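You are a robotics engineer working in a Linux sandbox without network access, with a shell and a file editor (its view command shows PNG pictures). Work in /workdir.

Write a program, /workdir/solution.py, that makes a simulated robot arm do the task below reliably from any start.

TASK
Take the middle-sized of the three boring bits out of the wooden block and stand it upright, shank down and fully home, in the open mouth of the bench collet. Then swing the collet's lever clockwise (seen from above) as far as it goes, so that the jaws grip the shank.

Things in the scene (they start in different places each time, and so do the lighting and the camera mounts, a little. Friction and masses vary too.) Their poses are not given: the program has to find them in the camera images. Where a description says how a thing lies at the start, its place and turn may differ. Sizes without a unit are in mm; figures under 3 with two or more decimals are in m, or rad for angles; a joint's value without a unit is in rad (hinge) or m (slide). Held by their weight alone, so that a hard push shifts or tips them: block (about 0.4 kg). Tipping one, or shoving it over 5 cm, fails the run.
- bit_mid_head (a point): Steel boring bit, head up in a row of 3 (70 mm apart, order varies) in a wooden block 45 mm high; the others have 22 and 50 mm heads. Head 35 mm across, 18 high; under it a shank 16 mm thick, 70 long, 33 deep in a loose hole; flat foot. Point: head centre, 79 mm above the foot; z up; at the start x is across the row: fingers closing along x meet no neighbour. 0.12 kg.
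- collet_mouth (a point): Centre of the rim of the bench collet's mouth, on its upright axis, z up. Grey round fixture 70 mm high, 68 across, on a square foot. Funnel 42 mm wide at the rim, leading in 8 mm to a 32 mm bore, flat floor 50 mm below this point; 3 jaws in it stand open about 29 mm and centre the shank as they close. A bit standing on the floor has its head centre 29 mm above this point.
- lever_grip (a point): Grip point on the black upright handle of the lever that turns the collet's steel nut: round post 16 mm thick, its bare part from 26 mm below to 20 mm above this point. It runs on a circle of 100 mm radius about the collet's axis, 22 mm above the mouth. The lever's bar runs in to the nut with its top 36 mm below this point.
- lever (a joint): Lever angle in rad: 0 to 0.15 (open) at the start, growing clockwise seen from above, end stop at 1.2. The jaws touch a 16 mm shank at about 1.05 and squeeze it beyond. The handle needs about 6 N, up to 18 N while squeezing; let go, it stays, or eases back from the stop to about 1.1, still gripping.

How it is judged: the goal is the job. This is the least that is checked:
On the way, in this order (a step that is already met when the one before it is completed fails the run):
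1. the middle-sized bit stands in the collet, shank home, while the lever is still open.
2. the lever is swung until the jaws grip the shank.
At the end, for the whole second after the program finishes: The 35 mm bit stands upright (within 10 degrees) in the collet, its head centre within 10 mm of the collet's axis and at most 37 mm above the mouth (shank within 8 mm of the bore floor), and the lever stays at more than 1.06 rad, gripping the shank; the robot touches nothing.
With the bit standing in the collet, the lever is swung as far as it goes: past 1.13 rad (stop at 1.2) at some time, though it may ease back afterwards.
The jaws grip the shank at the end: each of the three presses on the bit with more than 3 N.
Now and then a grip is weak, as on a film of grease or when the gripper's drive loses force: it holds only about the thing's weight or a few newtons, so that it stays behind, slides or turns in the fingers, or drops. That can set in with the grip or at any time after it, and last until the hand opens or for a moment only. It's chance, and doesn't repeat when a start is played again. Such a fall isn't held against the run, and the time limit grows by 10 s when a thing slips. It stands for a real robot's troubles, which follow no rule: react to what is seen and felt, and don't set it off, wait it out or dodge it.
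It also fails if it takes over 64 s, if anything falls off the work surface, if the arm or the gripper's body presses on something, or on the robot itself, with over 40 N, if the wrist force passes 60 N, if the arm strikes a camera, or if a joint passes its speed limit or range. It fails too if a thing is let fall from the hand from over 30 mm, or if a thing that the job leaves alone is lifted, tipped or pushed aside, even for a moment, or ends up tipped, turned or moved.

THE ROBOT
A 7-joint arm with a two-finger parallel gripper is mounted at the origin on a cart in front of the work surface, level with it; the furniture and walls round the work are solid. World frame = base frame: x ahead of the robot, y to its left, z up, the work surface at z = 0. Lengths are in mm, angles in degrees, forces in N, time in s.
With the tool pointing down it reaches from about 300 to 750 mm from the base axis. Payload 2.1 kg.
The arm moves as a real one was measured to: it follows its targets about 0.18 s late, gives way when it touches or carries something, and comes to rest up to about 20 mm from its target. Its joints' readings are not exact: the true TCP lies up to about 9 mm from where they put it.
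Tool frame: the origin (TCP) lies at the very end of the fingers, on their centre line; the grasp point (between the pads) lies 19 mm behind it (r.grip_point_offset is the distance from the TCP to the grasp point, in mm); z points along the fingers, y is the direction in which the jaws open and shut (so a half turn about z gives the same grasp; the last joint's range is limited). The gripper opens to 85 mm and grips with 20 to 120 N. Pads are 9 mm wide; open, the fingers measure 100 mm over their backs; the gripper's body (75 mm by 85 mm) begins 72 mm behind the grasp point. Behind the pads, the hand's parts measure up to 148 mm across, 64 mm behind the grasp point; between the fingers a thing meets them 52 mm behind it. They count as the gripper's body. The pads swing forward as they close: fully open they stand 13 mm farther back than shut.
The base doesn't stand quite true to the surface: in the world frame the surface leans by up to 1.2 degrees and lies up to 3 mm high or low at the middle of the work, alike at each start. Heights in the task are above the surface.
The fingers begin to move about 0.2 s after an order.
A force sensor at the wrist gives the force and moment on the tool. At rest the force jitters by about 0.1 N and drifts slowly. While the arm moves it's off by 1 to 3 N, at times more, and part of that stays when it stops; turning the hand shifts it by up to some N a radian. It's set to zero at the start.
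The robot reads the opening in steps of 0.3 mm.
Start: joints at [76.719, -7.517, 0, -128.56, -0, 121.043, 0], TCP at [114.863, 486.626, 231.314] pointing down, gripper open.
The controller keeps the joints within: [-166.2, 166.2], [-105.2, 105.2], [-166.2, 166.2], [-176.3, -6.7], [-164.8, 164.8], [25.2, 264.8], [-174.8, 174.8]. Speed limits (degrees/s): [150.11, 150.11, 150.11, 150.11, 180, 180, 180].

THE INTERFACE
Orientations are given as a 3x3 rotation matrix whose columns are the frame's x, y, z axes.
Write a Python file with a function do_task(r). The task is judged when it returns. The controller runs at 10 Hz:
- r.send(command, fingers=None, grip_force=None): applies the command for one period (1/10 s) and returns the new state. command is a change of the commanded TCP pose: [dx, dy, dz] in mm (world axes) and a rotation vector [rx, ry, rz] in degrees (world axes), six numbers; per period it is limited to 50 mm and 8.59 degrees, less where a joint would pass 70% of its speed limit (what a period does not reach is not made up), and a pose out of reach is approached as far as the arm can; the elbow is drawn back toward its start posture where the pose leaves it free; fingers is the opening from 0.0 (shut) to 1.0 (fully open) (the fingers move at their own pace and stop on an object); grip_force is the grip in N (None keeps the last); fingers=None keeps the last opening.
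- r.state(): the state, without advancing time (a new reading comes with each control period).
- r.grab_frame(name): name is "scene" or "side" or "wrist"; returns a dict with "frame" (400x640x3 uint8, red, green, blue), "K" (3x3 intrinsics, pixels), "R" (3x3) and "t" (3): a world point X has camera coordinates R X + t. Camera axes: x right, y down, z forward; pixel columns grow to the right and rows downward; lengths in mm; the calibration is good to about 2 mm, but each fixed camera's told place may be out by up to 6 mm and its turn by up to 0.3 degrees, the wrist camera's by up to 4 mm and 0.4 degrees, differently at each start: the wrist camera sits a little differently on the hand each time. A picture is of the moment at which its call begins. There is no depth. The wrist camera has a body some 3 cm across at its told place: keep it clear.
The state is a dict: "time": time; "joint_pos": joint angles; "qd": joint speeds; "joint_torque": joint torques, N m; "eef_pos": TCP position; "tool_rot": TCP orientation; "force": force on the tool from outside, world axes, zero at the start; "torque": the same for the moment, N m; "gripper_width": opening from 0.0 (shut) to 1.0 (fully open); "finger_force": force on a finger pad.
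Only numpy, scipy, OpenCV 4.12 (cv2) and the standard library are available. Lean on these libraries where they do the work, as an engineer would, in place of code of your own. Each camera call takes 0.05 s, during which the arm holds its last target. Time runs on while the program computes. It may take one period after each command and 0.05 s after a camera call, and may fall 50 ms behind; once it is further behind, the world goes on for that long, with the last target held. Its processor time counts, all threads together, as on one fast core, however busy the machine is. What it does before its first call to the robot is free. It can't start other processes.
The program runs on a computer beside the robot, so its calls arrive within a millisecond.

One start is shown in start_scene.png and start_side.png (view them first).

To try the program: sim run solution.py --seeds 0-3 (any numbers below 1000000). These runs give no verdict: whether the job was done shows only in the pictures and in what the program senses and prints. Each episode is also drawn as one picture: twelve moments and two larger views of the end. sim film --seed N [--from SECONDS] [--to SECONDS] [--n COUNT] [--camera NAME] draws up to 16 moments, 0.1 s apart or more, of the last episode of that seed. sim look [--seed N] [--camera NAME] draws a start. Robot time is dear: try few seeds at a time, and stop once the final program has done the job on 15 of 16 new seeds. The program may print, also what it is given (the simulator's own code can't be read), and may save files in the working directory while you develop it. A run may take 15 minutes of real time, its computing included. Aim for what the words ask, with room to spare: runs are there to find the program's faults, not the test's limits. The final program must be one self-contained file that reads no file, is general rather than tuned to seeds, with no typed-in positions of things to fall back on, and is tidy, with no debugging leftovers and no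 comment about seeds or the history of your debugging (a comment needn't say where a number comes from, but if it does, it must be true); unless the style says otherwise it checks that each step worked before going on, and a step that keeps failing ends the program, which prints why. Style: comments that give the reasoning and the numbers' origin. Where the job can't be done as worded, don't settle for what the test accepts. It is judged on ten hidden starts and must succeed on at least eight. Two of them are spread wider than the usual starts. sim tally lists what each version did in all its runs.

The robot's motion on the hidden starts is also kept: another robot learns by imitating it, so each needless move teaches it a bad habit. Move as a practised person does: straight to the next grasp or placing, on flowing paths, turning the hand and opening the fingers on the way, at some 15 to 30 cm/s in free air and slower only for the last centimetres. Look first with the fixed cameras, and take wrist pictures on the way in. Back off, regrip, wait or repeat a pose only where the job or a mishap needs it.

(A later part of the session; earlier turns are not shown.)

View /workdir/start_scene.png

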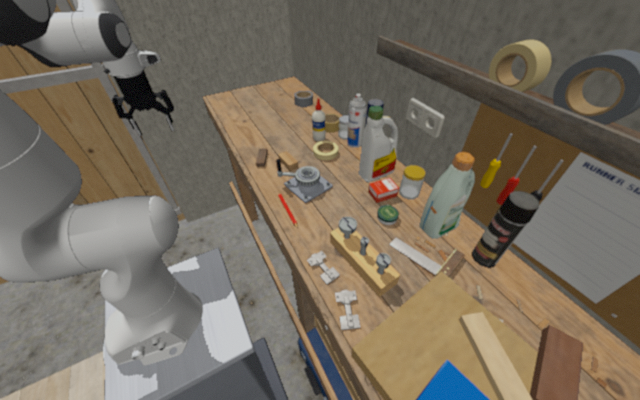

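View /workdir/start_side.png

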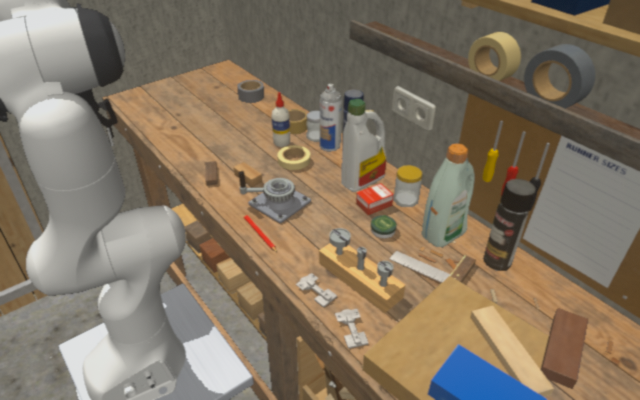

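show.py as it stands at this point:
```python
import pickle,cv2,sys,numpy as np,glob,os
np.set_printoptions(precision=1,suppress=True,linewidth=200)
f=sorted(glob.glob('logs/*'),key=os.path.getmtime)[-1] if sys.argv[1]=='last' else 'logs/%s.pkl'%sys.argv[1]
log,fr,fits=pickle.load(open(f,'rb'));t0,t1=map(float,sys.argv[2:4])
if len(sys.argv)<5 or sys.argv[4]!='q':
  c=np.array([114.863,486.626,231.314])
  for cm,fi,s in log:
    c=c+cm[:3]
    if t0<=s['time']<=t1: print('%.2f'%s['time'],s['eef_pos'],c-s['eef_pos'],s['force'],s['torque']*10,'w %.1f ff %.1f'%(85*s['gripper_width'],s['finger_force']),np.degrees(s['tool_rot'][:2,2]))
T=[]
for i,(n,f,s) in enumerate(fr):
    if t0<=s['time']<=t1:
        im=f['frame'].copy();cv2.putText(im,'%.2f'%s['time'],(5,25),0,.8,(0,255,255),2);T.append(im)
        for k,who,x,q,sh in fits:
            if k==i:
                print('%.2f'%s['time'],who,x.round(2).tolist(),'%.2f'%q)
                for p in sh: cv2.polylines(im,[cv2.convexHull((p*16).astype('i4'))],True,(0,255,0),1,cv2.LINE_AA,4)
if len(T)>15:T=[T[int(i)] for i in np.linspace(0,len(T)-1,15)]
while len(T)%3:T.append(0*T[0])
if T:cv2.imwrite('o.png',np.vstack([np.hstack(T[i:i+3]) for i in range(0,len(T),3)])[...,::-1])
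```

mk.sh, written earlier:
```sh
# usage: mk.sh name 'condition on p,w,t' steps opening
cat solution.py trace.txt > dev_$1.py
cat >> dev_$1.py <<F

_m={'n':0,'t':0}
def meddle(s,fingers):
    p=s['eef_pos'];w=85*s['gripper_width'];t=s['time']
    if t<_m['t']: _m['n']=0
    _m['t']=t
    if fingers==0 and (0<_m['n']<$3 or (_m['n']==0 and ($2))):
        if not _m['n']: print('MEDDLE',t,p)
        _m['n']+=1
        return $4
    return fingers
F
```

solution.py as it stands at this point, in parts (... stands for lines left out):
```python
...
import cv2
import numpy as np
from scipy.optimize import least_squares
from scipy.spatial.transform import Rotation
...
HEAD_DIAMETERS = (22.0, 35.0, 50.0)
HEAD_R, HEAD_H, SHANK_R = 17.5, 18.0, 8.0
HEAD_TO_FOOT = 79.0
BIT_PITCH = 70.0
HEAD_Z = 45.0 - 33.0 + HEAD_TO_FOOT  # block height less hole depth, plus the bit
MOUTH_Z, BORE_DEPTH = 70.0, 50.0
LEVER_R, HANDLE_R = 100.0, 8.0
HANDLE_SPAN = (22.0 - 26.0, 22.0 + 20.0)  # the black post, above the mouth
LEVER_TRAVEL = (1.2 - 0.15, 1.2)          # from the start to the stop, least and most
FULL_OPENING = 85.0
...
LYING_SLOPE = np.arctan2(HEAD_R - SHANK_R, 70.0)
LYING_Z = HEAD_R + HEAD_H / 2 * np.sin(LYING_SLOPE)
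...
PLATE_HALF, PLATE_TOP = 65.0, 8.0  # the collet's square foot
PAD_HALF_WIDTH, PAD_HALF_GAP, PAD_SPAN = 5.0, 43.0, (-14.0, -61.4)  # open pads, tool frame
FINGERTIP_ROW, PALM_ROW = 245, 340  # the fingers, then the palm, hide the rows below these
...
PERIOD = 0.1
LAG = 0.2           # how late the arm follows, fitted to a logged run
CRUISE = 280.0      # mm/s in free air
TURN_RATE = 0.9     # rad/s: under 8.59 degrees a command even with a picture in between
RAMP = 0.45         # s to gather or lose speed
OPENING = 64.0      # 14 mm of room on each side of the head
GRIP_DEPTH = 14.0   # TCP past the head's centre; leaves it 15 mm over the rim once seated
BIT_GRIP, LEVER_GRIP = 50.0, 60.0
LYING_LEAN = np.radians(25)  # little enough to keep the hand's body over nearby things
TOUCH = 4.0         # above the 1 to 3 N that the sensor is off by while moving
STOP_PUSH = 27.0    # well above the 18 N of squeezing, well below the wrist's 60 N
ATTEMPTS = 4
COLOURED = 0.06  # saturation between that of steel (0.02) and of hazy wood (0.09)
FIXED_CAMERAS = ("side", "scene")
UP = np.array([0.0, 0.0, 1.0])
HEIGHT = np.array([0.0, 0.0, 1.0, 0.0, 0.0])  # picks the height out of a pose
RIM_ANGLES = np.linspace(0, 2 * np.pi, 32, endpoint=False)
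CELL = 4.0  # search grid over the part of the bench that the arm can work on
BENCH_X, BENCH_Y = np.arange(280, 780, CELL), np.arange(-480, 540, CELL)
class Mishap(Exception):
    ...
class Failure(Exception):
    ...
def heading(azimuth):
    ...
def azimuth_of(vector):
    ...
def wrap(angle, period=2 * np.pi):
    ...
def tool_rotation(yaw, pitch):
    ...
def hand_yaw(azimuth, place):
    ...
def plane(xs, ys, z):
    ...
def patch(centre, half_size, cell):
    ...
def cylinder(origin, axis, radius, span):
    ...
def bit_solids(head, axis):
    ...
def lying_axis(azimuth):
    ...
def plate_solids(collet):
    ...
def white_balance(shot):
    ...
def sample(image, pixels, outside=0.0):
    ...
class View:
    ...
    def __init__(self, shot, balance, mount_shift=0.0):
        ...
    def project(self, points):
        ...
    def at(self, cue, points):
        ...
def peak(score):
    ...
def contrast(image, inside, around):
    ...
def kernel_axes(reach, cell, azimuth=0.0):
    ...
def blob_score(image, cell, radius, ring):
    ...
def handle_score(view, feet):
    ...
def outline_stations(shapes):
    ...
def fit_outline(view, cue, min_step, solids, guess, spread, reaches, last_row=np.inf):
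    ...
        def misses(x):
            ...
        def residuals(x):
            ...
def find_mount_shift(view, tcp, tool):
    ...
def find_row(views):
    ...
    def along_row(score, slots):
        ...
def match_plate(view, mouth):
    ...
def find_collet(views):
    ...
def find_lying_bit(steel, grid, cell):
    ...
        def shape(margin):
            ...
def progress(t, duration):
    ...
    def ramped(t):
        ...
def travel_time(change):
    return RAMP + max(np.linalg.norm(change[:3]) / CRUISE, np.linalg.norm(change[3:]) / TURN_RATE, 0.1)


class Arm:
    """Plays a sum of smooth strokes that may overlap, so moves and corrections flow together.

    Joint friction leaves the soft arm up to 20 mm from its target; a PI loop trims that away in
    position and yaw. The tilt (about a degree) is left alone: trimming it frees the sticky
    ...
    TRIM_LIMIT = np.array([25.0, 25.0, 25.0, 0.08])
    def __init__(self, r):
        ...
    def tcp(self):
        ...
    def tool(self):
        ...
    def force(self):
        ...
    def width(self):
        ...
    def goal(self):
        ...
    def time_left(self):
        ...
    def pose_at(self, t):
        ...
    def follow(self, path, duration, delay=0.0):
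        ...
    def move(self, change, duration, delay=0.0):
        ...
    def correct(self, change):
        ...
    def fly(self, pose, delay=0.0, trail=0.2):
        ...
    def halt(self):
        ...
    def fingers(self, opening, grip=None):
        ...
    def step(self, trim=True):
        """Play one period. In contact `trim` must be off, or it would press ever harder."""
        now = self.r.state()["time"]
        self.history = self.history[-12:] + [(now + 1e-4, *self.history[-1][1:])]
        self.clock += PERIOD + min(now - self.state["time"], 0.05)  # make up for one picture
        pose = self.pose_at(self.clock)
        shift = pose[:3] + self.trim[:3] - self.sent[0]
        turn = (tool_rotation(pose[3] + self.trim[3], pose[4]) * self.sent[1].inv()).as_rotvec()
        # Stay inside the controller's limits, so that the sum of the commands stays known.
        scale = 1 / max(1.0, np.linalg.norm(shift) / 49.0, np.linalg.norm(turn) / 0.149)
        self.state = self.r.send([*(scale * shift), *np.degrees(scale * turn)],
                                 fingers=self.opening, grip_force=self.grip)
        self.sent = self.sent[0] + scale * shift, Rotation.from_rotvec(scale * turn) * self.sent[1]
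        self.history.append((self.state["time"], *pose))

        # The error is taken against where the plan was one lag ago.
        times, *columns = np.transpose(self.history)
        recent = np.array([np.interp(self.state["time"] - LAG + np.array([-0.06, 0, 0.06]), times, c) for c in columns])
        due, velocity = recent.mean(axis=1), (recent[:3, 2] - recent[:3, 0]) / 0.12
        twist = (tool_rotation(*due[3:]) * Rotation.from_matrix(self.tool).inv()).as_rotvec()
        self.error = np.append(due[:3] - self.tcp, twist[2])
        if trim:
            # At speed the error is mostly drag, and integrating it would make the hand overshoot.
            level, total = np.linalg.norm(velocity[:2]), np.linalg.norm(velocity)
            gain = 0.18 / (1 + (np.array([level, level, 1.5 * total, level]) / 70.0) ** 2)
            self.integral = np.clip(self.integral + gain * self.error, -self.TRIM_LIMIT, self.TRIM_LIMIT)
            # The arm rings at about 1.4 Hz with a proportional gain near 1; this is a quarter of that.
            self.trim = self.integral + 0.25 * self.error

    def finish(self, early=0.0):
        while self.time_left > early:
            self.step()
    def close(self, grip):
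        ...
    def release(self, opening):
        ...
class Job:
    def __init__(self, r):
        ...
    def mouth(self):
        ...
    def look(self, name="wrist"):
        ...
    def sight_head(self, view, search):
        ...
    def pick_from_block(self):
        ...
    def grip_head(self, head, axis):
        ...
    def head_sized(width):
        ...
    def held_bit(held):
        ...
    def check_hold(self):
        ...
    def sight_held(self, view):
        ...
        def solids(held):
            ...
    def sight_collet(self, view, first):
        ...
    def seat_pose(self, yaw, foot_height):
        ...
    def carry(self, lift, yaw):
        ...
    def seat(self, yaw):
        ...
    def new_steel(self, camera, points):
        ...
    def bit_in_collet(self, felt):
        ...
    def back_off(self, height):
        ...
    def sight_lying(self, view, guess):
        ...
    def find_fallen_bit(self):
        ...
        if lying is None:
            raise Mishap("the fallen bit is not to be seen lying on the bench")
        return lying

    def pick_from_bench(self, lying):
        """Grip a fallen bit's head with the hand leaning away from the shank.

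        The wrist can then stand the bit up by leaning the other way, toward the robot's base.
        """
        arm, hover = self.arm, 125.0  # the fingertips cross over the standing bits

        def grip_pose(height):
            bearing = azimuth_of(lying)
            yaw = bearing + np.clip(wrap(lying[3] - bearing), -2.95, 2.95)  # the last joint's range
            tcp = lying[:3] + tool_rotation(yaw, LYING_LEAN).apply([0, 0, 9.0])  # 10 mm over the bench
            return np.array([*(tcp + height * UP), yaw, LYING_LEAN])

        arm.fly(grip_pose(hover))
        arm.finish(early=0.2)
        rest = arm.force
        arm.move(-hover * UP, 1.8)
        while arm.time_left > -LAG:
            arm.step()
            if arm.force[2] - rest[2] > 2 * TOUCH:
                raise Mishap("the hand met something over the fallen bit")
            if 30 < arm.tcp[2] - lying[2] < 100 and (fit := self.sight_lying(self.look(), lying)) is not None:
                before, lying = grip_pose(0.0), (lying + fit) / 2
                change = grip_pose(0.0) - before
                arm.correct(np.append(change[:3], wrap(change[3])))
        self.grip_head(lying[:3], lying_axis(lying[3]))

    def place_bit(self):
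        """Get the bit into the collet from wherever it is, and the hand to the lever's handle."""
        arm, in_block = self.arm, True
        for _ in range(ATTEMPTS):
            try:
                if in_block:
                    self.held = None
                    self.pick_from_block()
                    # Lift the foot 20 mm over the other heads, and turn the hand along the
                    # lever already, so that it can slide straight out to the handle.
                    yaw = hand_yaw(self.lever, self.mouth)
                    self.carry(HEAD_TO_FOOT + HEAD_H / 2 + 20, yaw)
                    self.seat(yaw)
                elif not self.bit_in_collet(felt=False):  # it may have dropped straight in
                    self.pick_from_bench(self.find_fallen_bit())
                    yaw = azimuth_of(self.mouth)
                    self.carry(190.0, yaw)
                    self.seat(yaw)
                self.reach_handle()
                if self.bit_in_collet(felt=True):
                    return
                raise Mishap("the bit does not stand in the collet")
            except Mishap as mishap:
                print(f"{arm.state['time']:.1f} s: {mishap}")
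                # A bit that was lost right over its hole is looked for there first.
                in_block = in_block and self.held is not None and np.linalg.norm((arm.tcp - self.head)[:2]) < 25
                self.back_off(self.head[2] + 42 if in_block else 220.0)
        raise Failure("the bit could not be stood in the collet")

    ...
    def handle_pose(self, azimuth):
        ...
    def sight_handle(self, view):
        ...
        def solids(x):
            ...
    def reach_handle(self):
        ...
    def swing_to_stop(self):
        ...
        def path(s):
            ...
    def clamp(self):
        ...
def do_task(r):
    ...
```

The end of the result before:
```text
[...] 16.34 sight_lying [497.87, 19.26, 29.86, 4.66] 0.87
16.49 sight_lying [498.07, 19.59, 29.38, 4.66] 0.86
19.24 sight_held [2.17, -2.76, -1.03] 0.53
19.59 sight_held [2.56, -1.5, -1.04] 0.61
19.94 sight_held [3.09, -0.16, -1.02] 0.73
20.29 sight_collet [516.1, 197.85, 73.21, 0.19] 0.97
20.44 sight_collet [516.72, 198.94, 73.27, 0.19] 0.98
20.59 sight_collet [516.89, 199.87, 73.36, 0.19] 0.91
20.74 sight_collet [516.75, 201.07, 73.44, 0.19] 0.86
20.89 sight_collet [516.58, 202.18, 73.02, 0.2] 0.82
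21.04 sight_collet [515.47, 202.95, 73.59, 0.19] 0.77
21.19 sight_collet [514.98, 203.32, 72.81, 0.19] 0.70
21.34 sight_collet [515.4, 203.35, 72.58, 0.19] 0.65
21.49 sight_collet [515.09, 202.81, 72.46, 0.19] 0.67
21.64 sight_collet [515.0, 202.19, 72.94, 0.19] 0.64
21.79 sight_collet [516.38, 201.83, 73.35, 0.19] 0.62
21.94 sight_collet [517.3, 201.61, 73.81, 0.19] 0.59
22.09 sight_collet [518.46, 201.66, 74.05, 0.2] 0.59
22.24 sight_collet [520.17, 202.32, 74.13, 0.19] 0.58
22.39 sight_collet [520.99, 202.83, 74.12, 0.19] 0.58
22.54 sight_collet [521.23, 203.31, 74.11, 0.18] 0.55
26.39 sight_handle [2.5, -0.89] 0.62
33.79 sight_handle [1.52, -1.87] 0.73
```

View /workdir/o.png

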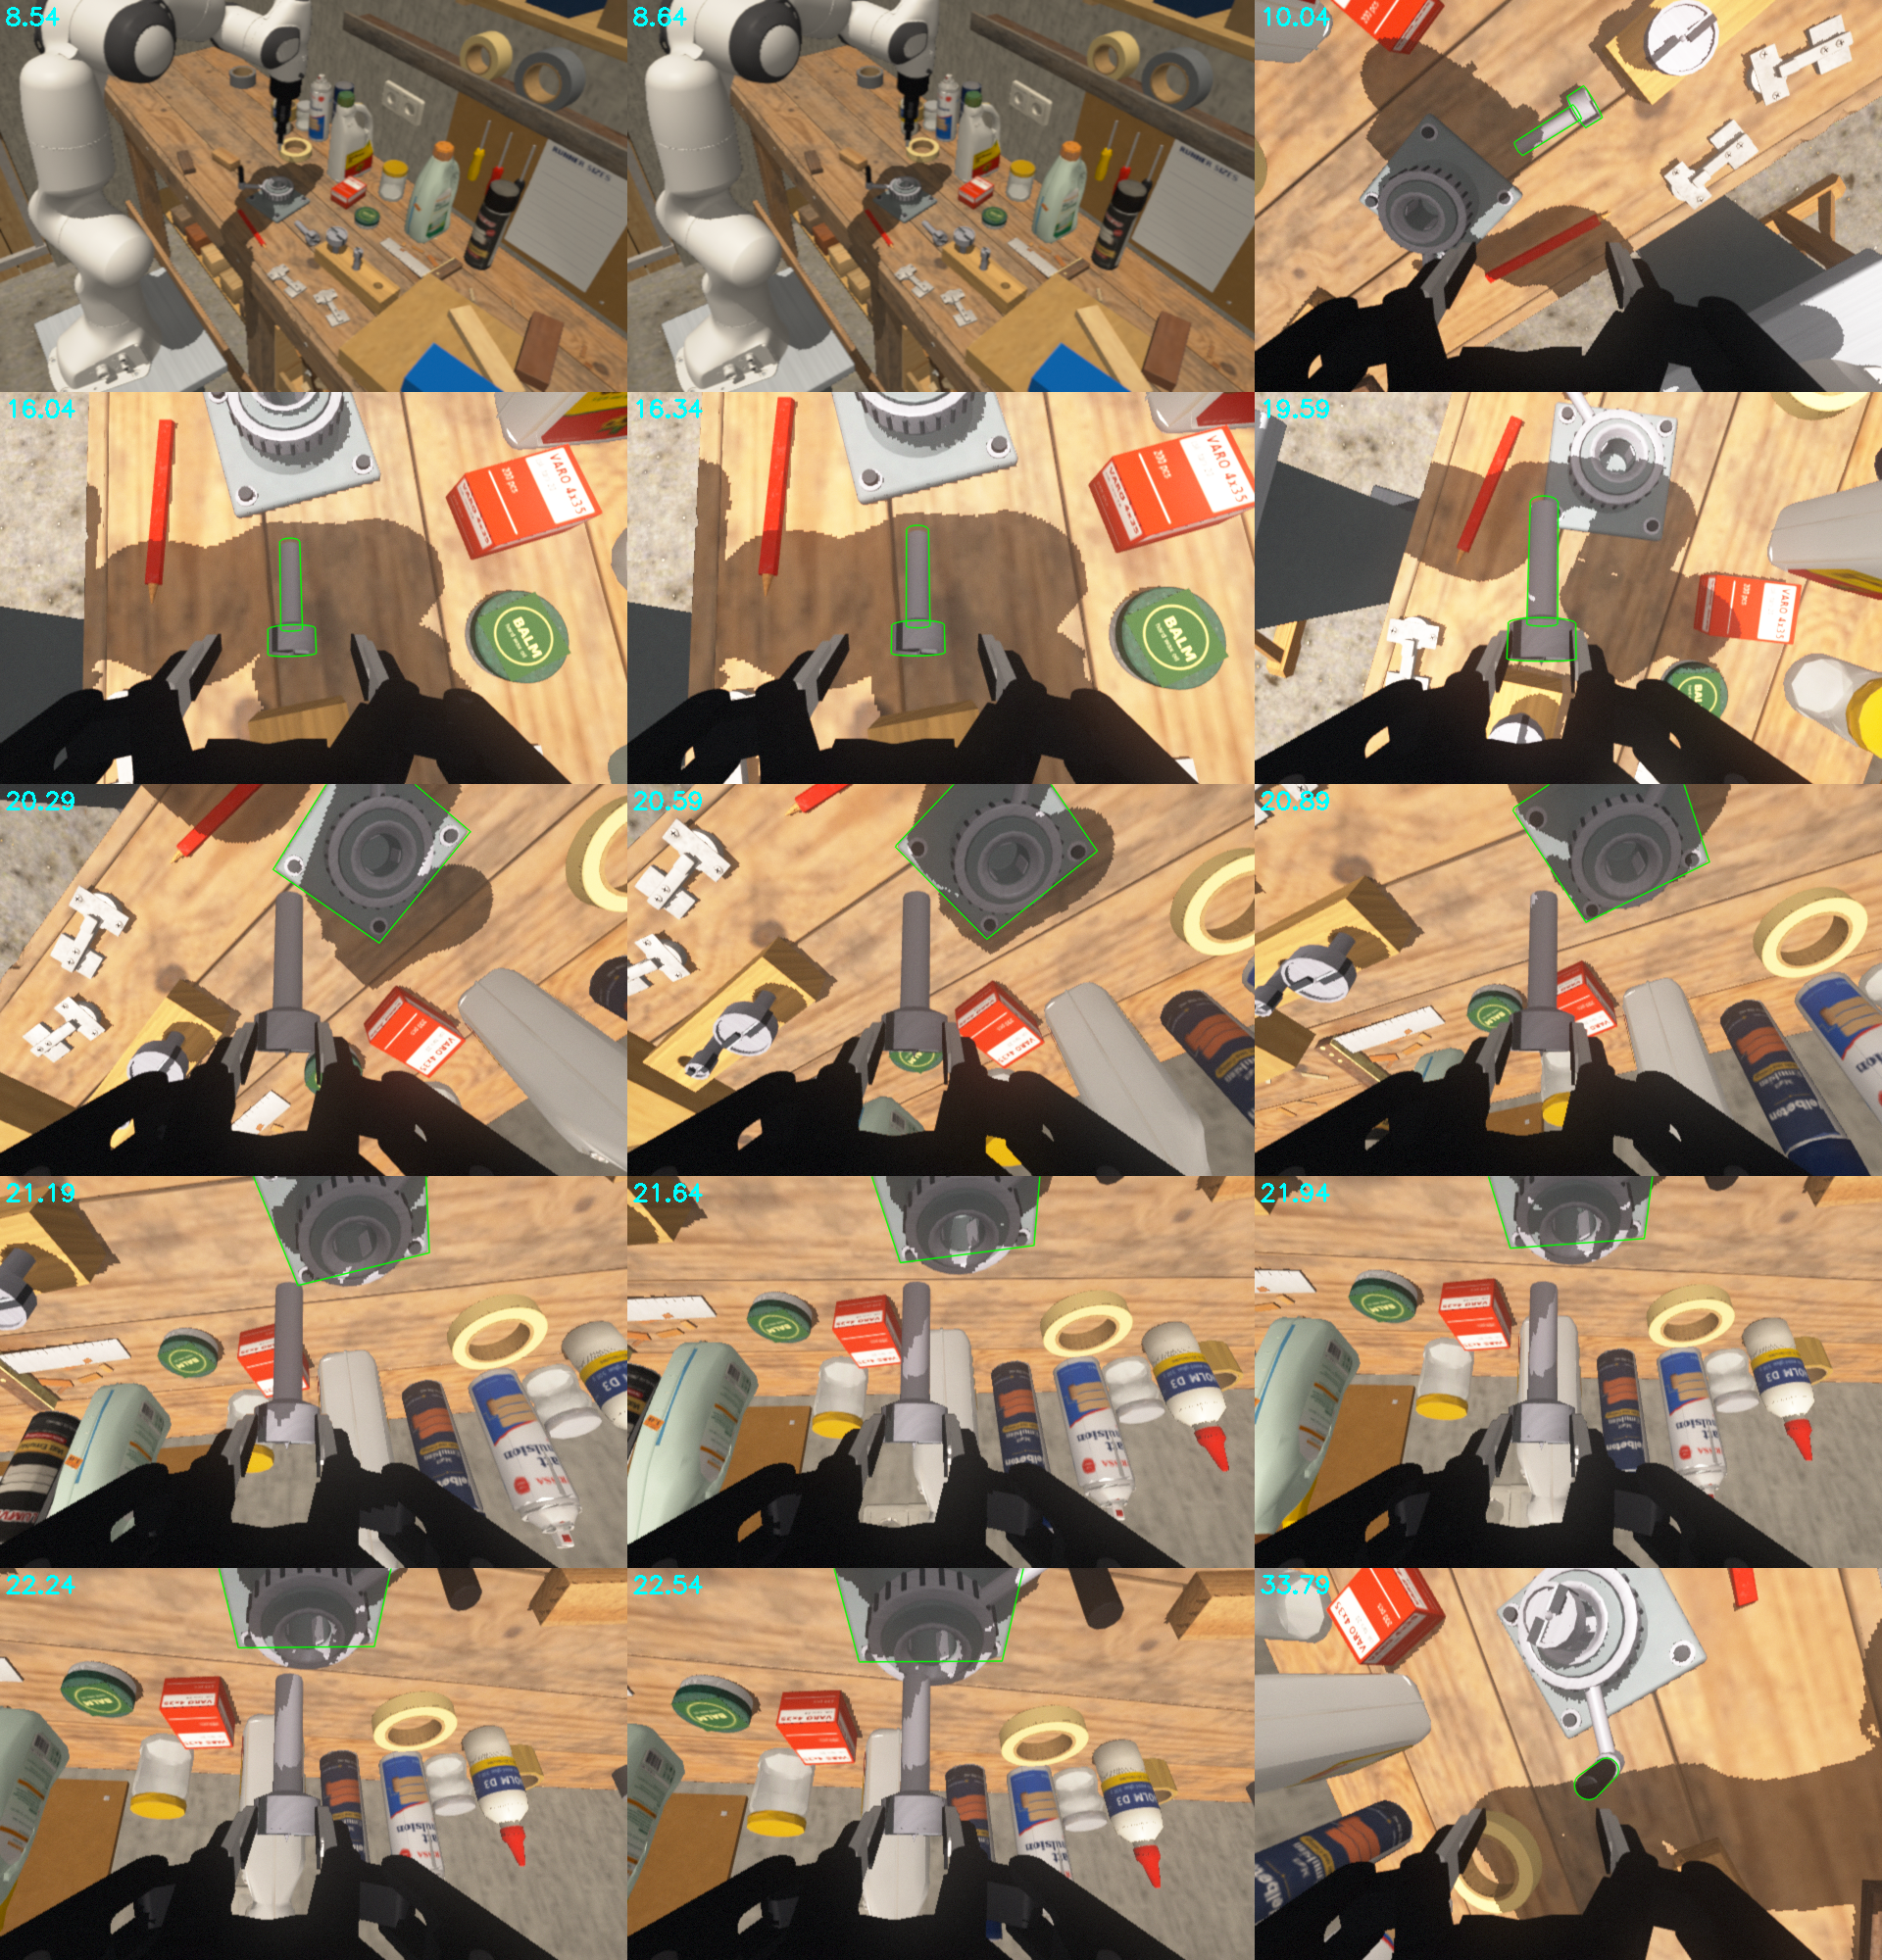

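```bash
cd /workdir; python3 - <<'E'
import pickle,numpy as np
np.set_printoptions(precision=0,suppress=True,linewidth=200)
log=pickle.load(open('logs/3510_3008.pkl','rb'))[0];c=np.array([114.863,486.626,231.314])
for i,(cm,fi,s) in enumerate(log):
    c=c+cm[:3]
    if s['time']>10 and i%4==0: print('%.1f'%s['time'],s['eef_pos'],c-s['eef_pos'],s['joint_pos'],s['qd'],np.degrees(s['tool_rot'][:2,2]),s['force'])
E
```

View /workdir/pics/film_46_14.png

```text
10.0 [474.  78. 213.] [ 3. -4.  5.] [  12.   -8.   -3. -132.    1.  122. -135.] [-0.  0. -0.  0.  0.  0. -1.] [-2.  1.] [ 0.  0. -0.]
10.5 [476.  77. 213.] [ 3. -6.  4.] [  12.   -8.   -3. -132.    1.  122. -133.] [-3. -0.  2. -1. -1.  3. 29.] [-1.  1.] [ 1. -1. -0.]
10.9 [479.  72. 211.] [ 1. -7.  6.] [  10.   -8.   -1. -133.   -1.  123. -113.] [-4. -0.  6. -0. -6.  0. 57.] [-0. -1.] [0. 1. 0.]
11.3 [480.  67. 212.] [ 3. -7.  6.] [   8.   -8.    1. -133.   -4.  123.  -91.] [-4. -0.  5. -0. -5. -0. 56.] [-0. -3.] [ 1. -1.  0.]
11.7 [478.  62. 212.] [ 9. -7.  6.] [   7.   -8.    3. -132.   -5.  122.  -69.] [-2.  5.  2.  7. -3. -9. 53.] [-1. -5.] [ 0. -0.  0.]
12.1 [483.  57. 212.] [ 9. -7.  5.] [   6.   -5.    3. -128.   -6.  118.  -48.] [ -2.  10.   0.  12.  -0. -12.  49.] [-4. -6.] [-1.  0.  0.]
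12.5 [488.  49. 212.] [ 6. -3.  6.] [   6.   -1.    3. -123.   -6.  113.  -29.] [ -2.   9.  -1.  12.   0. -12.  47.] [-8. -7.] [-0.  0. -1.]
12.9 [491.  44. 212.] [ 5. -1.  6.] [   5.    2.    2. -118.   -4.  109.  -11.] [-1.  8. -4. 10.  9. -9. 42.] [-11.  -5.] [0. 1. 0.]
13.3 [493.  40. 211.] [ 4. -1.  7.] [   4.    5.    0. -115.    1.  106.    5.] [-3.  5. -5.  6. 13. -5. 39.] [-14.  -0.] [-0.  1.  0.]
13.7 [496.  36. 211.] [ 3. -1.  7.] [   3.    6.   -2. -114.    6.  104.   20.] [-5.  1. -4.  0. 14. -0. 37.] [-15.   6.] [-1.  0. -0.]
14.1 [500.  31. 214.] [-1. -1.  4.] [   0.    6.   -3. -114.   12.  104.   34.] [-6. -0. -3. -1. 15. -0. 36.] [-14.  12.] [ 1.  2. -0.]
14.5 [505.  26. 209.] [-6. -0.  9.] [  -2.    5.   -4. -117.   18.  108.   48.] [ -5.  -8.  -2. -15.  15.  14.  35.] [-10.  18.] [-1.  2.  0.]
14.9 [505.  22. 200.] [ -7.  -1. -18.] [  -4.    0.   -5. -125.   25.  116.   61.] [ -3.  -8.   0. -27.  19.  33.  25.] [-3. 22.] [1. 2. 1.]
15.3 [494.  20. 154.] [ 6.  0. -2.] [  -4.    0.   -5. -134.   31.  127.   64.] [-0.  2. -0. -7.  5. 10. -0.] [ 1. 23.] [ 0.  2. -1.]
15.7 [498.  20. 141.] [  8.   0. -16.] [  -4.    2.   -5. -134.   32.  129.   64.] [-1.  8.  3.  0.  4.  8. -0.] [ 1. 23.] [0. 2. 1.]
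16.2 [500.  20.  95.] [  4.   0. -16.] [  -5.    8.   -3. -134.   35.  134.   61.] [-2. 11.  2.  0.  5.  7. -9.] [ 1. 23.] [ 1.  2. -1.]
16.7 [498.  23.  47.] [  4.  -0. -16.] [  -6.   14.   -1. -134.   38.  138.   56.] [ -3.  12.   5.   0.   8.  11. -10.] [ 0. 23.] [1. 1. 1.]
17.1 [494.  23.  21.] [11. -0.  5.] [  -7.   17.    1. -134.   39.  141.   54.] [-3.  0.  3.  0.  0.  1. -0.] [-0. 23.] [1. 1. 0.]
17.5 [498.  24.  24.] [ 9. -2.  2.] [  -8.   17.    2. -134.   39.  141.   54.] [-3.  0.  3.  0. -0. -0.  0.] [ 0. 23.] [0. 2. 0.]
17.9 [499.  24.  25.] [ 7. -2.  0.] [  -9.   17.    3. -134.   39.  141.   54.] [-2.  0.  2. -0. -0.  0.  0.] [ 0. 24.] [0. 1. 1.]
18.3 [501.  23.  26.] [ 4. -2. 40.] [ -10.   17.    3. -134.   39.  141.   54.] [-1. -3.  0.  1. -6. -0.  0.] [ 1. 24.] [ 0.  1. -3.]
18.7 [508.  25. 106.] [-8. -3. 62.] [ -11.    7.    3. -133.   34.  132.   60.] [ -2. -37.  -2.   2. -14. -32.  23.] [ 1. 24.] [ 1.  2. -0.]
19.1 [497.  24. 197.] [ 1. 11. 17.] [ -11.   -3.    3. -131.   26.  122.   66.] [  5. -11.   4.   9. -29. -15.   7.] [ 0. 22.] [-1.  1.  1.]
19.6 [495.  55. 208.] [11. 11.  8.] [  -6.   -4.    7. -128.   12.  121.   68.] [ 14.  -0.  11.   4. -36.   1.   0.] [-3.  9.] [-0.  2. -1.]
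20.1 [511.  90. 209.] [-0.  9.  7.] [   0.   -4.   12. -128.   -4.  126.   68.] [ 10.  -0.   6.  -6. -23.  15.  -0.] [ 2. -4.] [ 0.  2. -1.]
20.6 [516. 121. 207.] [-6.  6. 12.] [   4.   -9.   14. -138.  -20.  140.   65.] [  3. -14.   4. -24. -28.  32.  -5.] [ 16. -10.] [ 1.  1. -1.]
21.2 [518. 159. 210.] [-5. 10.  8.] [  -3.  -15.   20. -152.  -51.  168.   71.] [-39.  -4.  24. -12. -72.  45.  40.] [35. -4.] [-0.  1. -2.]
21.8 [510. 180. 216.] [ 9. 27. -8.] [ -14.  -16.   28. -149. -101.  178.  113.] [ 10.   1.  -5.   9. -72.  -0.  67.] [42.  2.] [ 1.  2. -1.]
22.4 [515. 193. 192.] [ 14.  22. -20.] [   3.   -8.   14. -143. -137.  176.  143.] [ 16.  16. -13.   5.  -1. -10.   0.] [42.  8.] [ 1.  1. -1.]
22.9 [522. 200. 172.] [ 11.  19. -17.] [   8.   -4.    9. -142. -137.  173.  143.] [10.  3. -8.  0. -1. -4.  4.] [41.  8.] [ 1.  1. -1.]
23.3 [523. 201. 141.] [ 10.  20. -29.] [  12.    0.    8. -142. -144.  169.  151.] [  6.  16.   0.   2. -18. -16.  22.] [42.  8.] [ 1.  1. -1.]
23.7 [524. 203. 104.] [  8.  19. -15.] [  13.    6.    8. -141. -149.  164.  157.] [-0.  9.  2.  1. -5. -8.  6.] [42.  8.] [ 1.  1. -2.]
24.1 [528. 205. 100.] [ 5. 17. -6.] [  12.    7.    9. -141. -150.  162.  158.] [-3.  0.  3.  0. -0.  0.  0.] [42.  8.] [1. 0. 1.]
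24.5 [530. 207. 103.] [ 0. 13. 14.] [  11.    6.   10. -141. -150.  163.  158.] [-2. -3.  1.  1.  0.  6.  0.] [42.  8.] [ 0.  1. -1.]
24.9 [529. 210. 148.] [-2.  8.  7.] [  11.    0.    9. -140. -144.  169.  152.] [  0. -18.  -5.  -0.   8.  17. -15.] [42.  8.] [1. 1. 1.]
25.3 [513. 203. 161.] [  3.  23. -11.] [   9.   -2.   10. -138. -159.  179.  158.] [-52.   4.  57.  20. -59.  34.  33.] [38. 12.] [ 1. -0. -1.]
25.7 [504. 212. 154.] [-0. 25. -5.] [ -26.    3.   44. -132. -164.  187.  152.] [-65.  18.  58.  14.  -0.  27. -60.] [33. 15.] [-0.  1. -0.]
26.1 [496. 221. 157.] [-5. 29. -7.] [ -19.    9.   36. -123. -163.  201.  129.] [ 56.  10. -53.  21.   0.  29. -41.] [24. 18.] [ 1. -1. -0.]
26.5 [479. 240. 156.] [-2. 17. -6.] [   5.   12.   14. -116. -163.  211.  112.] [ 37.   5. -35.  11.  -0.  14. -32.] [17. 18.] [-0.  1. -0.]
26.9 [467. 248. 154.] [-3. 18. -4.] [  25.   14.   -5. -113. -163.  216.   96.] [ 51.   3. -44.   4.   0.   7. -40.] [14. 15.] [-0. -1. -0.]
27.3 [459. 259. 157.] [-8. 13. -5.] [  43.   14.  -21. -113. -163.  217.   79.] [ 41.   0. -36.  -1.  -0.   0. -43.] [14. 12.] [2. 0. 1.]
27.7 [446. 263. 149.] [-6. 12. -5.] [  57.   14.  -33. -115. -163.  215.   65.] [ 21.  -1. -17. -10.  -0.  -9. -20.] [16. 10.] [0. 0. 1.]
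28.1 [443. 258. 142.] [ -4.  19. -16.] [  61.   14.  -37. -117. -162.  213.   61.] [  6.  -0.  -7.  -5.  10.  -6. -10.] [16. 10.] [ 1. -0.  0.]
28.5 [438. 266. 112.] [  1.  11. -24.] [  62.   16.  -38. -121. -153.  208.   52.] [ -2.  11.  -2.  -9.  27. -12. -28.] [17. 11.] [ 1.  0. -1.]
29.0 [443. 259.  93.] [-3. 19. -6.] [  62.   18.  -41. -122. -146.  207.   44.] [  8.  -0. -11.  -1.   9.   0.  -9.] [17. 11.] [ 1. -0. -0.]
29.4 [441. 265.  94.] [ -3.  14. -10.] [  66.   19.  -46. -123. -142.  207.   41.] [  9.   3. -10.  -3.  11.  -0. -10.] [17. 11.] [ 1.  1. -0.]
29.8 [445. 265.  94.] [ -6.  12. -10.] [  69.   20.  -50. -124. -138.  207.   36.] [  9.   0. -11.   1.  14.  -0. -11.] [18. 11.] [ 7.  5. -1.]
30.2 [445. 265.  94.] [ -3.  17. -11.] [  72.   21.  -53. -125. -135.  208.   34.] [ 7.  3. -9. -1.  8.  3. -3.] [18. 11.] [2. 1. 1.]
30.6 [451. 271.  94.] [ 25.  38. -10.] [  79.   27.  -61. -122. -130.  212.   42.] [ 26.  35. -25.  22.  12.  18.  57.] [18.  9.] [-1. -4.  5.]
31.0 [481. 291.  95.] [ 30.  28. -11.] [  85.   45.  -69. -110. -126.  223.   69.] [  1.  45. -15.  37.   6.  33.  71.] [19.  2.] [-4. -2.  6.]
31.4 [513. 297.  96.] [ 33.  18. -13.] [  82.   60.  -74.  -93. -126.  236.   98.] [-20.  34.  -7.  49.  -0.  34.  70.] [18. -6.] [-5. -1.  3.]
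31.8 [532. 295.  97.] [ 41.  14. -13.] [  74.   69.  -75.  -77. -126.  247.  115.] [-15.   9.   0.  26.   0.  17.  15.] [ 14. -10.] [-13.   1.   6.]
32.2 [536. 294.  96.] [ 73.   8. -12.] [  67.   72.  -73.  -66. -126.  254.  120.] [-22.   8.   6.  35.   0.  23.  12.] [ 10. -11.] [-27.   0.   8.]
32.6 [535. 295.  94.] [ 33.  15. -11.] [  60.   75.  -72.  -54. -125.  261.  124.] [ 12.  -4.  -3. -17.  -4.  -9.  -0.] [  6. -11.] [-26.  -2.  16.]
33.0 [540. 306.  90.] [-5. 10. -5.] [  74.   70.  -73.  -73. -128.  246.  120.] [ 18.  -3.  -0. -21.  -0. -30.  -0.] [ 16. -11.] [ 1.  0. -1.]
33.4 [545. 300. 102.] [-14.  14.  30.] [  75.   68.  -74.  -76. -130.  244.  120.] [  0. -13.  -5.   0.  -8.   5.  -1.] [ 18. -11.] [-1.  0. -2.]
33.8 [542. 302. 147.] [-17.  14.  -6.] [  75.   63.  -75.  -76. -132.  246.  119.] [ 2. -2. -0. -0. -2. -0.  0.] [ 18. -10.] [ 0. -0.  1.]
```

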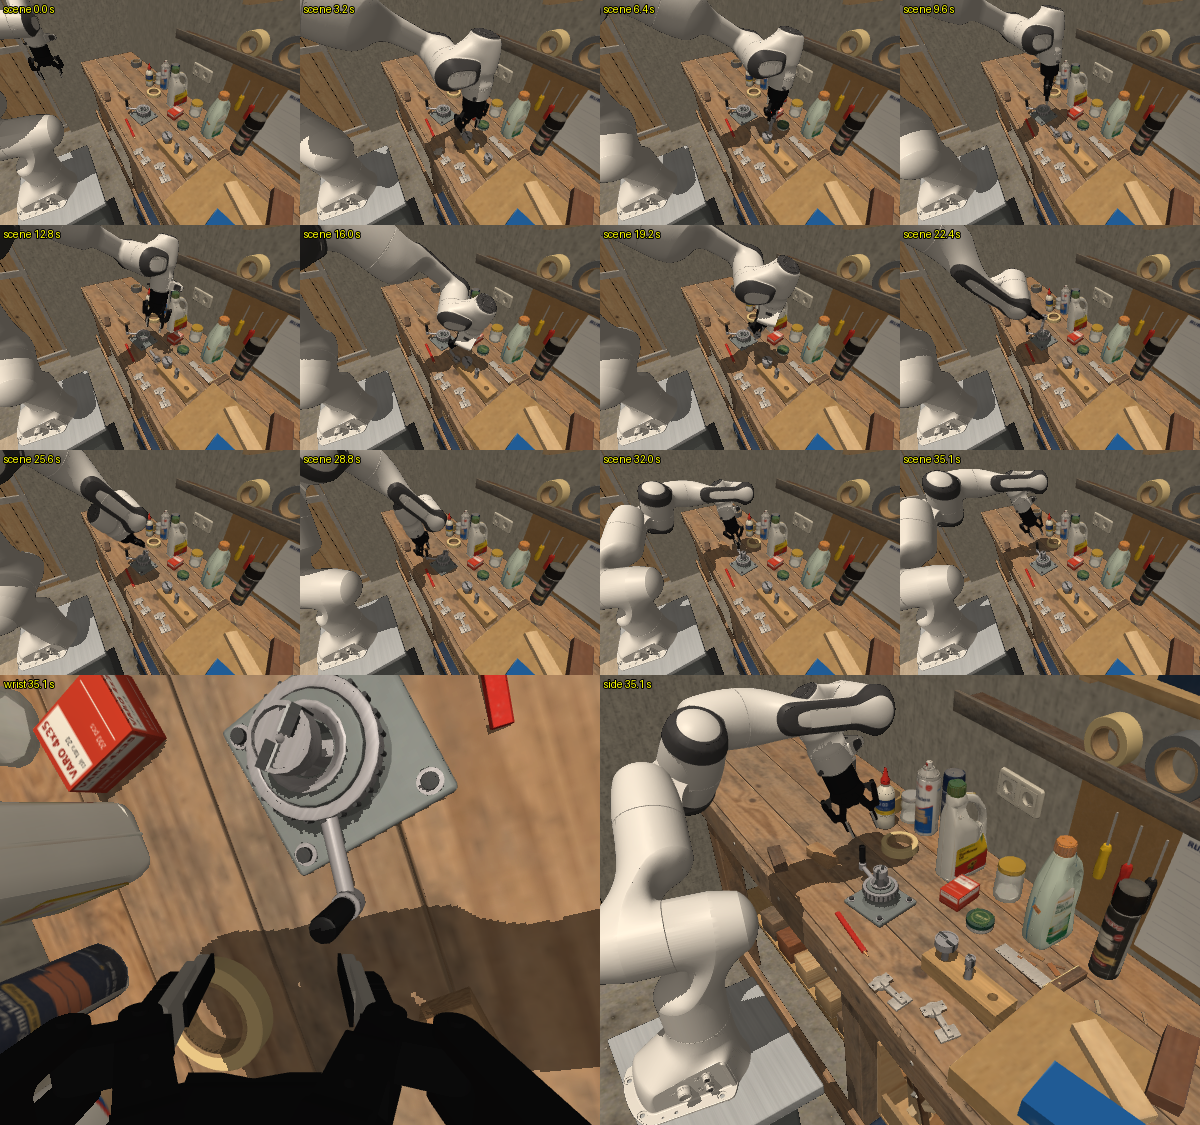

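```bash
cd /workdir; python3 - <<'E'
s=open('solution.py').read()
def rep(a,b):
    global s
    assert s.count(a)==1,a
    s=s.replace(a,b)
rep("""            self.trim = self.integral + 0.25 * self.error
""","""            self.trim = self.integral + 0.25 * self.error
            # A tilt beyond friction's 3 degrees is a turn that the speed limit cut short: send it again.
            missed = twist[:2] - np.clip(twist[:2], -0.05, 0.05)
            self.sent = self.sent[0], Rotation.from_rotvec([*(-0.2 * missed), 0.0]) * self.sent[1]
""")
rep("The tilt (about a degree) is left alone","A small tilt is left alone")
rep("""        The wrist can then stand the bit up by leaning the other way, toward the robot's base.
""","""        The wrist can then stand the bit up by leaning the other way.
""")
rep("apply([0, 0, 9.0])  # 10 mm over the bench","apply([0, 0, 13.0])  # 7 mm over the bench")
rep("""            if arm.force[2] - rest[2] > 2 * TOUCH:
                raise Mishap("the hand met something over the fallen bit")
""","""            if arm.force[2] - rest[2] > 2 * TOUCH:
                if arm.tcp[2] > lying[2]:
                    raise Mishap("the hand met something over the fallen bit")
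                arm.halt()  # the fingertips are on the bench, which is deep enough
                arm.move((arm.tcp[2] + 2 - arm.goal[2]) * UP, 0.3)
                arm.finish()
                break
""")
rep("""    def place_bit(self):""","""    def raise_fallen(self, yaw):
        \"\"\"Lift the bit clear of the row and turn to `yaw` with the hand upright.\"\"\"
        arm = self.arm
        lift, turn = 185.0 * UP, np.array([0.0, 0.0, 0.0, yaw, 0.0]) - arm.goal * [0, 0, 0, 1, 1]
        arm.move(lift, travel_time(lift) + 0.2)
        arm.move(turn, travel_time(turn), delay=0.8)
        while arm.time_left > 0.4:
            arm.step()
            self.check_hold()
            if arm.tcp[2] > 120:
                self.sight_held(self.look())

    def place_bit(self):""")
rep("""                    yaw = azimuth_of(self.mouth)
                    self.carry(190.0, yaw)
""","""                    # Leaning the hand straight back would line it up with the forearm, where
                    # the wrist flips; it leans to the side away from the lever instead.
                    yaw = azimuth_of(self.mouth) + np.radians(45)
                    self.raise_fallen(yaw)
                    self.carry(0.0, yaw)
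""")
open('solution.py','w').write(s)
E
cat > jl.py <<'E'
import pickle,numpy as np,glob,os,sys
np.set_printoptions(precision=0,suppress=True,linewidth=200)
for f in sorted(glob.glob('logs/*'),key=os.path.getmtime)[-int(sys.argv[1]):]:
    log=pickle.load(open(f,'rb'))[0];q=np.array([s['joint_pos'] for *_,s in log]);print(f,q.min(0),q.max(0),'end tilt',np.degrees(log[-1][2]['tool_rot'][:2,2]))
E
bash mk.sh drop "25<w<36 and p[2]>175 and t>5.6" 3 0.46
sim run dev_drop.py --seeds 16-18; python3 jl.py 3
```

```text
seed 16: ran (27.85 s, 0.15 s of it while the program computed)
  peaks (forces smoothed over 0.04 s; joint_speed as a share of its limit): {'wrist_N': 13.56, 'joint_speed': 0.39}
  printed:
    4.50 grip_head  held [ -2.32 -17.99  -0.01] head [613.21  53.72  93.61] err [-0.8 -2.4  4. ]
    MEDDLE 5.65 [578.33  73.44 188.15]
    6.5 s: the bit slipped out of the fingers
    7.45 bit_in_collet False  err [-2.3 -2.1  8.3]
    8.85 find_fallen_bit [567.76  78.    20.84   4.48]  err [-0.7  0.4  3.8]
    15.2 s: the hand met something over the fallen bit
    16.35 bit_in_collet False  err [-4.6 -3.  -0.3]
    17.85 find_fallen_bit [567.72  75.29  20.12   4.48]  err [-0.4  0.7  4.1]
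    20.2 s: the hand met something over the fallen bit
    21.45 bit_in_collet False  err [-0.3 -2.3 -0.2]
    22.95 find_fallen_bit [567.67  75.34  20.66   4.48]  err [-0.9  1.6  4.1]
    25.4 s: the hand met something over the fallen bit
    Stopped: the bit could not be stood in the collet.
    log 3402_2826 ff [1, 51]
       sight_head [0.8, 0.9, 0.9, 0.93, 0.91, 0.9, 0.9, 0.91]
       sight_held [0.81]
       sight_collet [0.8, 0.89, 0.95, 0.97]
       sight_lying [0.96, 0.9, 0.94, 0.92, 0.88, 0.87, 0.97, 0.9, 0.93, 0.89, 0.88, 0.87, 0.95, 0.95, 0.96, 0.9, 0.92, 0.87]
seed 17: ran (35.79 s, 0.14 s of it while the program computed)
  peaks (forces smoothed over 0.04 s; joint_speed as a share of its limit): {'wrist_N': 32.83, 'joint_speed': 0.55}
  printed:
    4.49 grip_head  held [ -2.28 -18.01  -0.01] head [575.68  32.15  94.01] err [-0.4 -2.5  4. ]
    MEDDLE 5.6417 [559.15  73.21 189.55]
    6.4 s: the bit slipped out of the fingers
    7.39 bit_in_collet False  err [-2.1 -1.8  7.8]
    8.79 find_fallen_bit [458.85  48.2   22.07   4.07]  err [ 2.  -0.4 -1.1]
    17.09 grip_head  held [  2.32 -12.4   -1.02] head [457.17  56.36  21.19] err [-2.5 -0.3 -1.4]
    24.49 carry   err [ 7.   2.5 -1.5]
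    26.14 seat  below home 1.1 held [ 0.4  -9.49 -1.  ] err [-1.3 -2.2 -7.1]
    29.79 reach_handle  lever change -0.048 err [0.4 0.4 1.5]
    29.79 bit_in_collet True  err [0.4 0.4 1.5]
    33.54 swing_to_stop  travel 1.260 end-plate 64.8 err [12.1 -8.7  1.9]
    Done: the bit stands in the collet and the lever has been swung to its stop.
    log 3226_2917 ff [51, 11, 3, 30, 57, 4, 60]
       sight_head [0.9, 0.89, 0.96, 1.0, 0.91, 0.9, 0.91, 0.91]
       sight_held [0.71, 0.75, 0.71, 0.56, 0.54, 0.54, 0.55, 0.57, 0.57, 0.58, 0.74, 0.79, 0.82, 0.85, 0.82, 0.83, 0.85, 0.87, 0.86, 0.87, 0.84, 0.88, 0.87, 0.87, 0.84, 0.84, 0.78, 0.75, 0.58]
       sight_collet [0.99, 0.97, 0.94, 0.71, 0.63, 0.75, 0.77, 0.6, 0.46, 0.38, 0.4, 0.41, 0.4, 0.41]
       sight_handle [0.57, 0.76]
       sight_lying [0.96, 0.97, 0.96, 0.99, 0.96, 0.98]
seed 18: ran (36.15 s, 0.15 s of it while the program computed)
  peaks (forces smoothed over 0.04 s; joint_speed as a share of its limit): {'wrist_N': 32.96, 'joint_speed': 0.53}
  printed:
    5.05 grip_head  held [ -0.71 -18.38  -0.01] head [ 593.32 -183.55  101.57] err [-0.9 -0.7  4.4]
    MEDDLE 5.95 [ 595.09 -177.37  185.73]
    6.7 s: the bit slipped out of the fingers
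    7.55 bit_in_collet False  err [-1.5 -1.5  2.7]
    8.85 find_fallen_bit [508.19 -70.68  31.4    4.19]  err [ 3.   0.4 -2.1]
    16.45 grip_head  held [  2.6  -11.27  -1.01] head [506.05 -63.93  36.01] err [-3.  -0.  -2.5]
    23.35 carry   err [6.8 3.3 1.7]
    26.70 seat  below home -0.5 held [ -0.43 -11.62  -1.06] err [ 4.1 -0.2 -4.9]
    30.25 reach_handle  lever change -0.058 err [-1.1 -1.2  1.9]
    30.25 bit_in_collet True  err [-1.1 -1.2  1.9]
    33.90 swing_to_stop  travel 1.158 end-plate 64.3 err [  9.9 -11.9   2.1]
    Done: the bit stands in the collet and the lever has been swung to its stop.
    log 3198_3186 ff [0, 52, 0, 49, 3, 62]
       sight_head [0.64, 0.89, 1.0, 0.98, 0.9, 0.9, 0.9]
       sight_held [0.64, 0.07, 0.5, 0.52, 0.5, 0.52, 0.53, 0.52, 0.48, 0.46, 0.48, 0.51, 0.51, 0.53, 0.48, 0.47, 0.44, 0.53, 0.54, 0.53, 0.52, 0.53, 0.53, 0.52, 0.55, 0.55, 0.52, 0.52, 0.36, 0.27]
       sight_collet [0.79, 0.72, 0.51, 0.28, 0.2, 0.23, 0.25]
       sight_handle [0.4, 0.65]
       sight_lying [0.77, 0.87, 0.89, 0.89, 0.88, 0.85]
seed 16 drawn, picture: /workdir/pics/film_49_16.png
seed 17 drawn, picture: /workdir/pics/film_49_17.png
seed 18 drawn, picture: /workdir/pics/film_49_18.png
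3 run
logs/3402_2826.pkl [  -6.  -16.  -29. -139.   -6.  102. -107.] [ 77.  25.   7. -98.  43. 146. 111.] end tilt [ 6. 24.]
logs/3226_2917.pkl [  -1.  -19.  -33. -155.   -7.  109. -147.] [  77.   23.    8. -109.   99.  161.   96.] end tilt [-1.  0.]
logs/3198_3186.pkl [ -18.  -29.  -38. -148.  -13.  106. -148.] [ 77.  33.   8. -93.  99. 149.  78.] end tilt [0. 1.]
```

```bash
cd /workdir; python3 show.py 3402_2826 8.5 15.3 | tail -22 | cut -c1-140
```

View /workdir/o.png

```text
13.50 [569.   85.1 173.2] [ -7.4   0.1 -16.2] [-0.4  8.5  0.4] [-2.2  0.1 -1.3] w 63.9 ff 0.0 [ 2.9 22.6]
13.60 [565.5  84.7 159. ] [ -3.6   0.3 -10.7] [0.3 8.6 1.5] [-2.3  0.7 -1. ] w 63.9 ff 0.0 [ 4.  22.7]
13.70 [561.5  84.6 148.3] [ 1.9  0.2 -4.4] [-1.2  8.8  1.6] [-2.3  1.2 -0.8] w 63.9 ff 0.0 [ 4.6 22.7]
13.80 [559.5  84.4 141.7] [6.4 0.1 0.4] [-0.5  8.7  1.4] [-2.2  1.1 -0.7] w 63.9 ff 0.0 [ 4.9 22.7]
13.90 [559.8  84.1 138.6] [8.3 0.2 0.4] [-0.   8.4  2.3] [-2.   0.6 -1. ] w 63.9 ff 0.0 [ 5.1 22.7]
14.00 [560.8  83.6 136.8] [ 8.9  0.7 -4. ] [-0.6  8.4  1.7] [-1.9  0.8 -1. ] w 63.9 ff 0.0 [ 5.2 22.7]
14.10 [561.6  83.3 134.1] [  9.3   1.1 -10. ] [-0.4  8.5  2. ] [-1.7  0.8 -1. ] w 63.9 ff 0.0 [ 5.3 22.7]
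14.20 [562.5  83.3 129.1] [  9.5   1.1 -14.5] [0.3 9.2 2.2] [-1.8  0.8 -0.9] w 63.9 ff 0.0 [ 5.4 22.6]
14.30 [563.2  83.7 121.2] [  9.7   0.8 -16.2] [-0.6  8.4  1.5] [-1.9  0.7 -0.9] w 63.9 ff 0.0 [ 5.4 22.6]
14.40 [563.4  84.2 111.2] [ 10.4   0.1 -15.6] [-0.3  9.8  1.8] [-1.7  0.8 -0.9] w 63.9 ff 0.0 [ 5.2 22.5]
14.55 [562.7  84.3  95.6] [ 11.6   0.1 -14. ] [0.3 9.4 0.8] [-2.1  0.7 -1. ] w 63.9 ff 0.0 [ 4.9 22.4]
14.70 [562.5  84.   82.4] [ 11.9   1.5 -15.1] [-0.2  8.6  1.6] [-2.   0.8 -0.9] w 63.9 ff 0.0 [ 4.7 22.4]
14.85 [562.6  84.3  69.4] [ 12.2   2.2 -16.4] [-0.2  8.7  2.5] [-1.9  0.8 -0.9] w 63.9 ff 0.0 [ 4.5 22.4]
15.00 [562.8  85.3  55.6] [ 12.3   2.1 -17.4] [-0.1  9.1  1.2] [-2.   0.6 -1. ] w 63.9 ff 0.0 [ 4.4 22.5]
15.15 [563.9  86.4  42.1] [ 11.5   1.6 -18. ] [-10.2   6.4  28.8] [23.5  7.9  7.9] w 63.9 ff 15.6 [ 4.4 22.5]
15.25 [567.7  87.4  42.2] [  7.7   0.5 -18.4] [-4.6  7.2 15.9] [9.1 2.1 2.1] w 63.9 ff 7.0 [ 4.9 22.8]
8.85 sight_lying [567.76, 78.0, 20.84, 4.48] 0.96
14.40 sight_lying [564.67, 80.96, 18.97, 4.49] 0.90
14.55 sight_lying [564.52, 81.54, 18.12, 4.49] 0.94
14.70 sight_lying [564.54, 82.06, 18.08, 4.49] 0.92
14.85 sight_lying [564.94, 82.48, 17.73, 4.5] 0.88
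15.00 sight_lying [564.8, 82.93, 17.71, 4.49] 0.87
```

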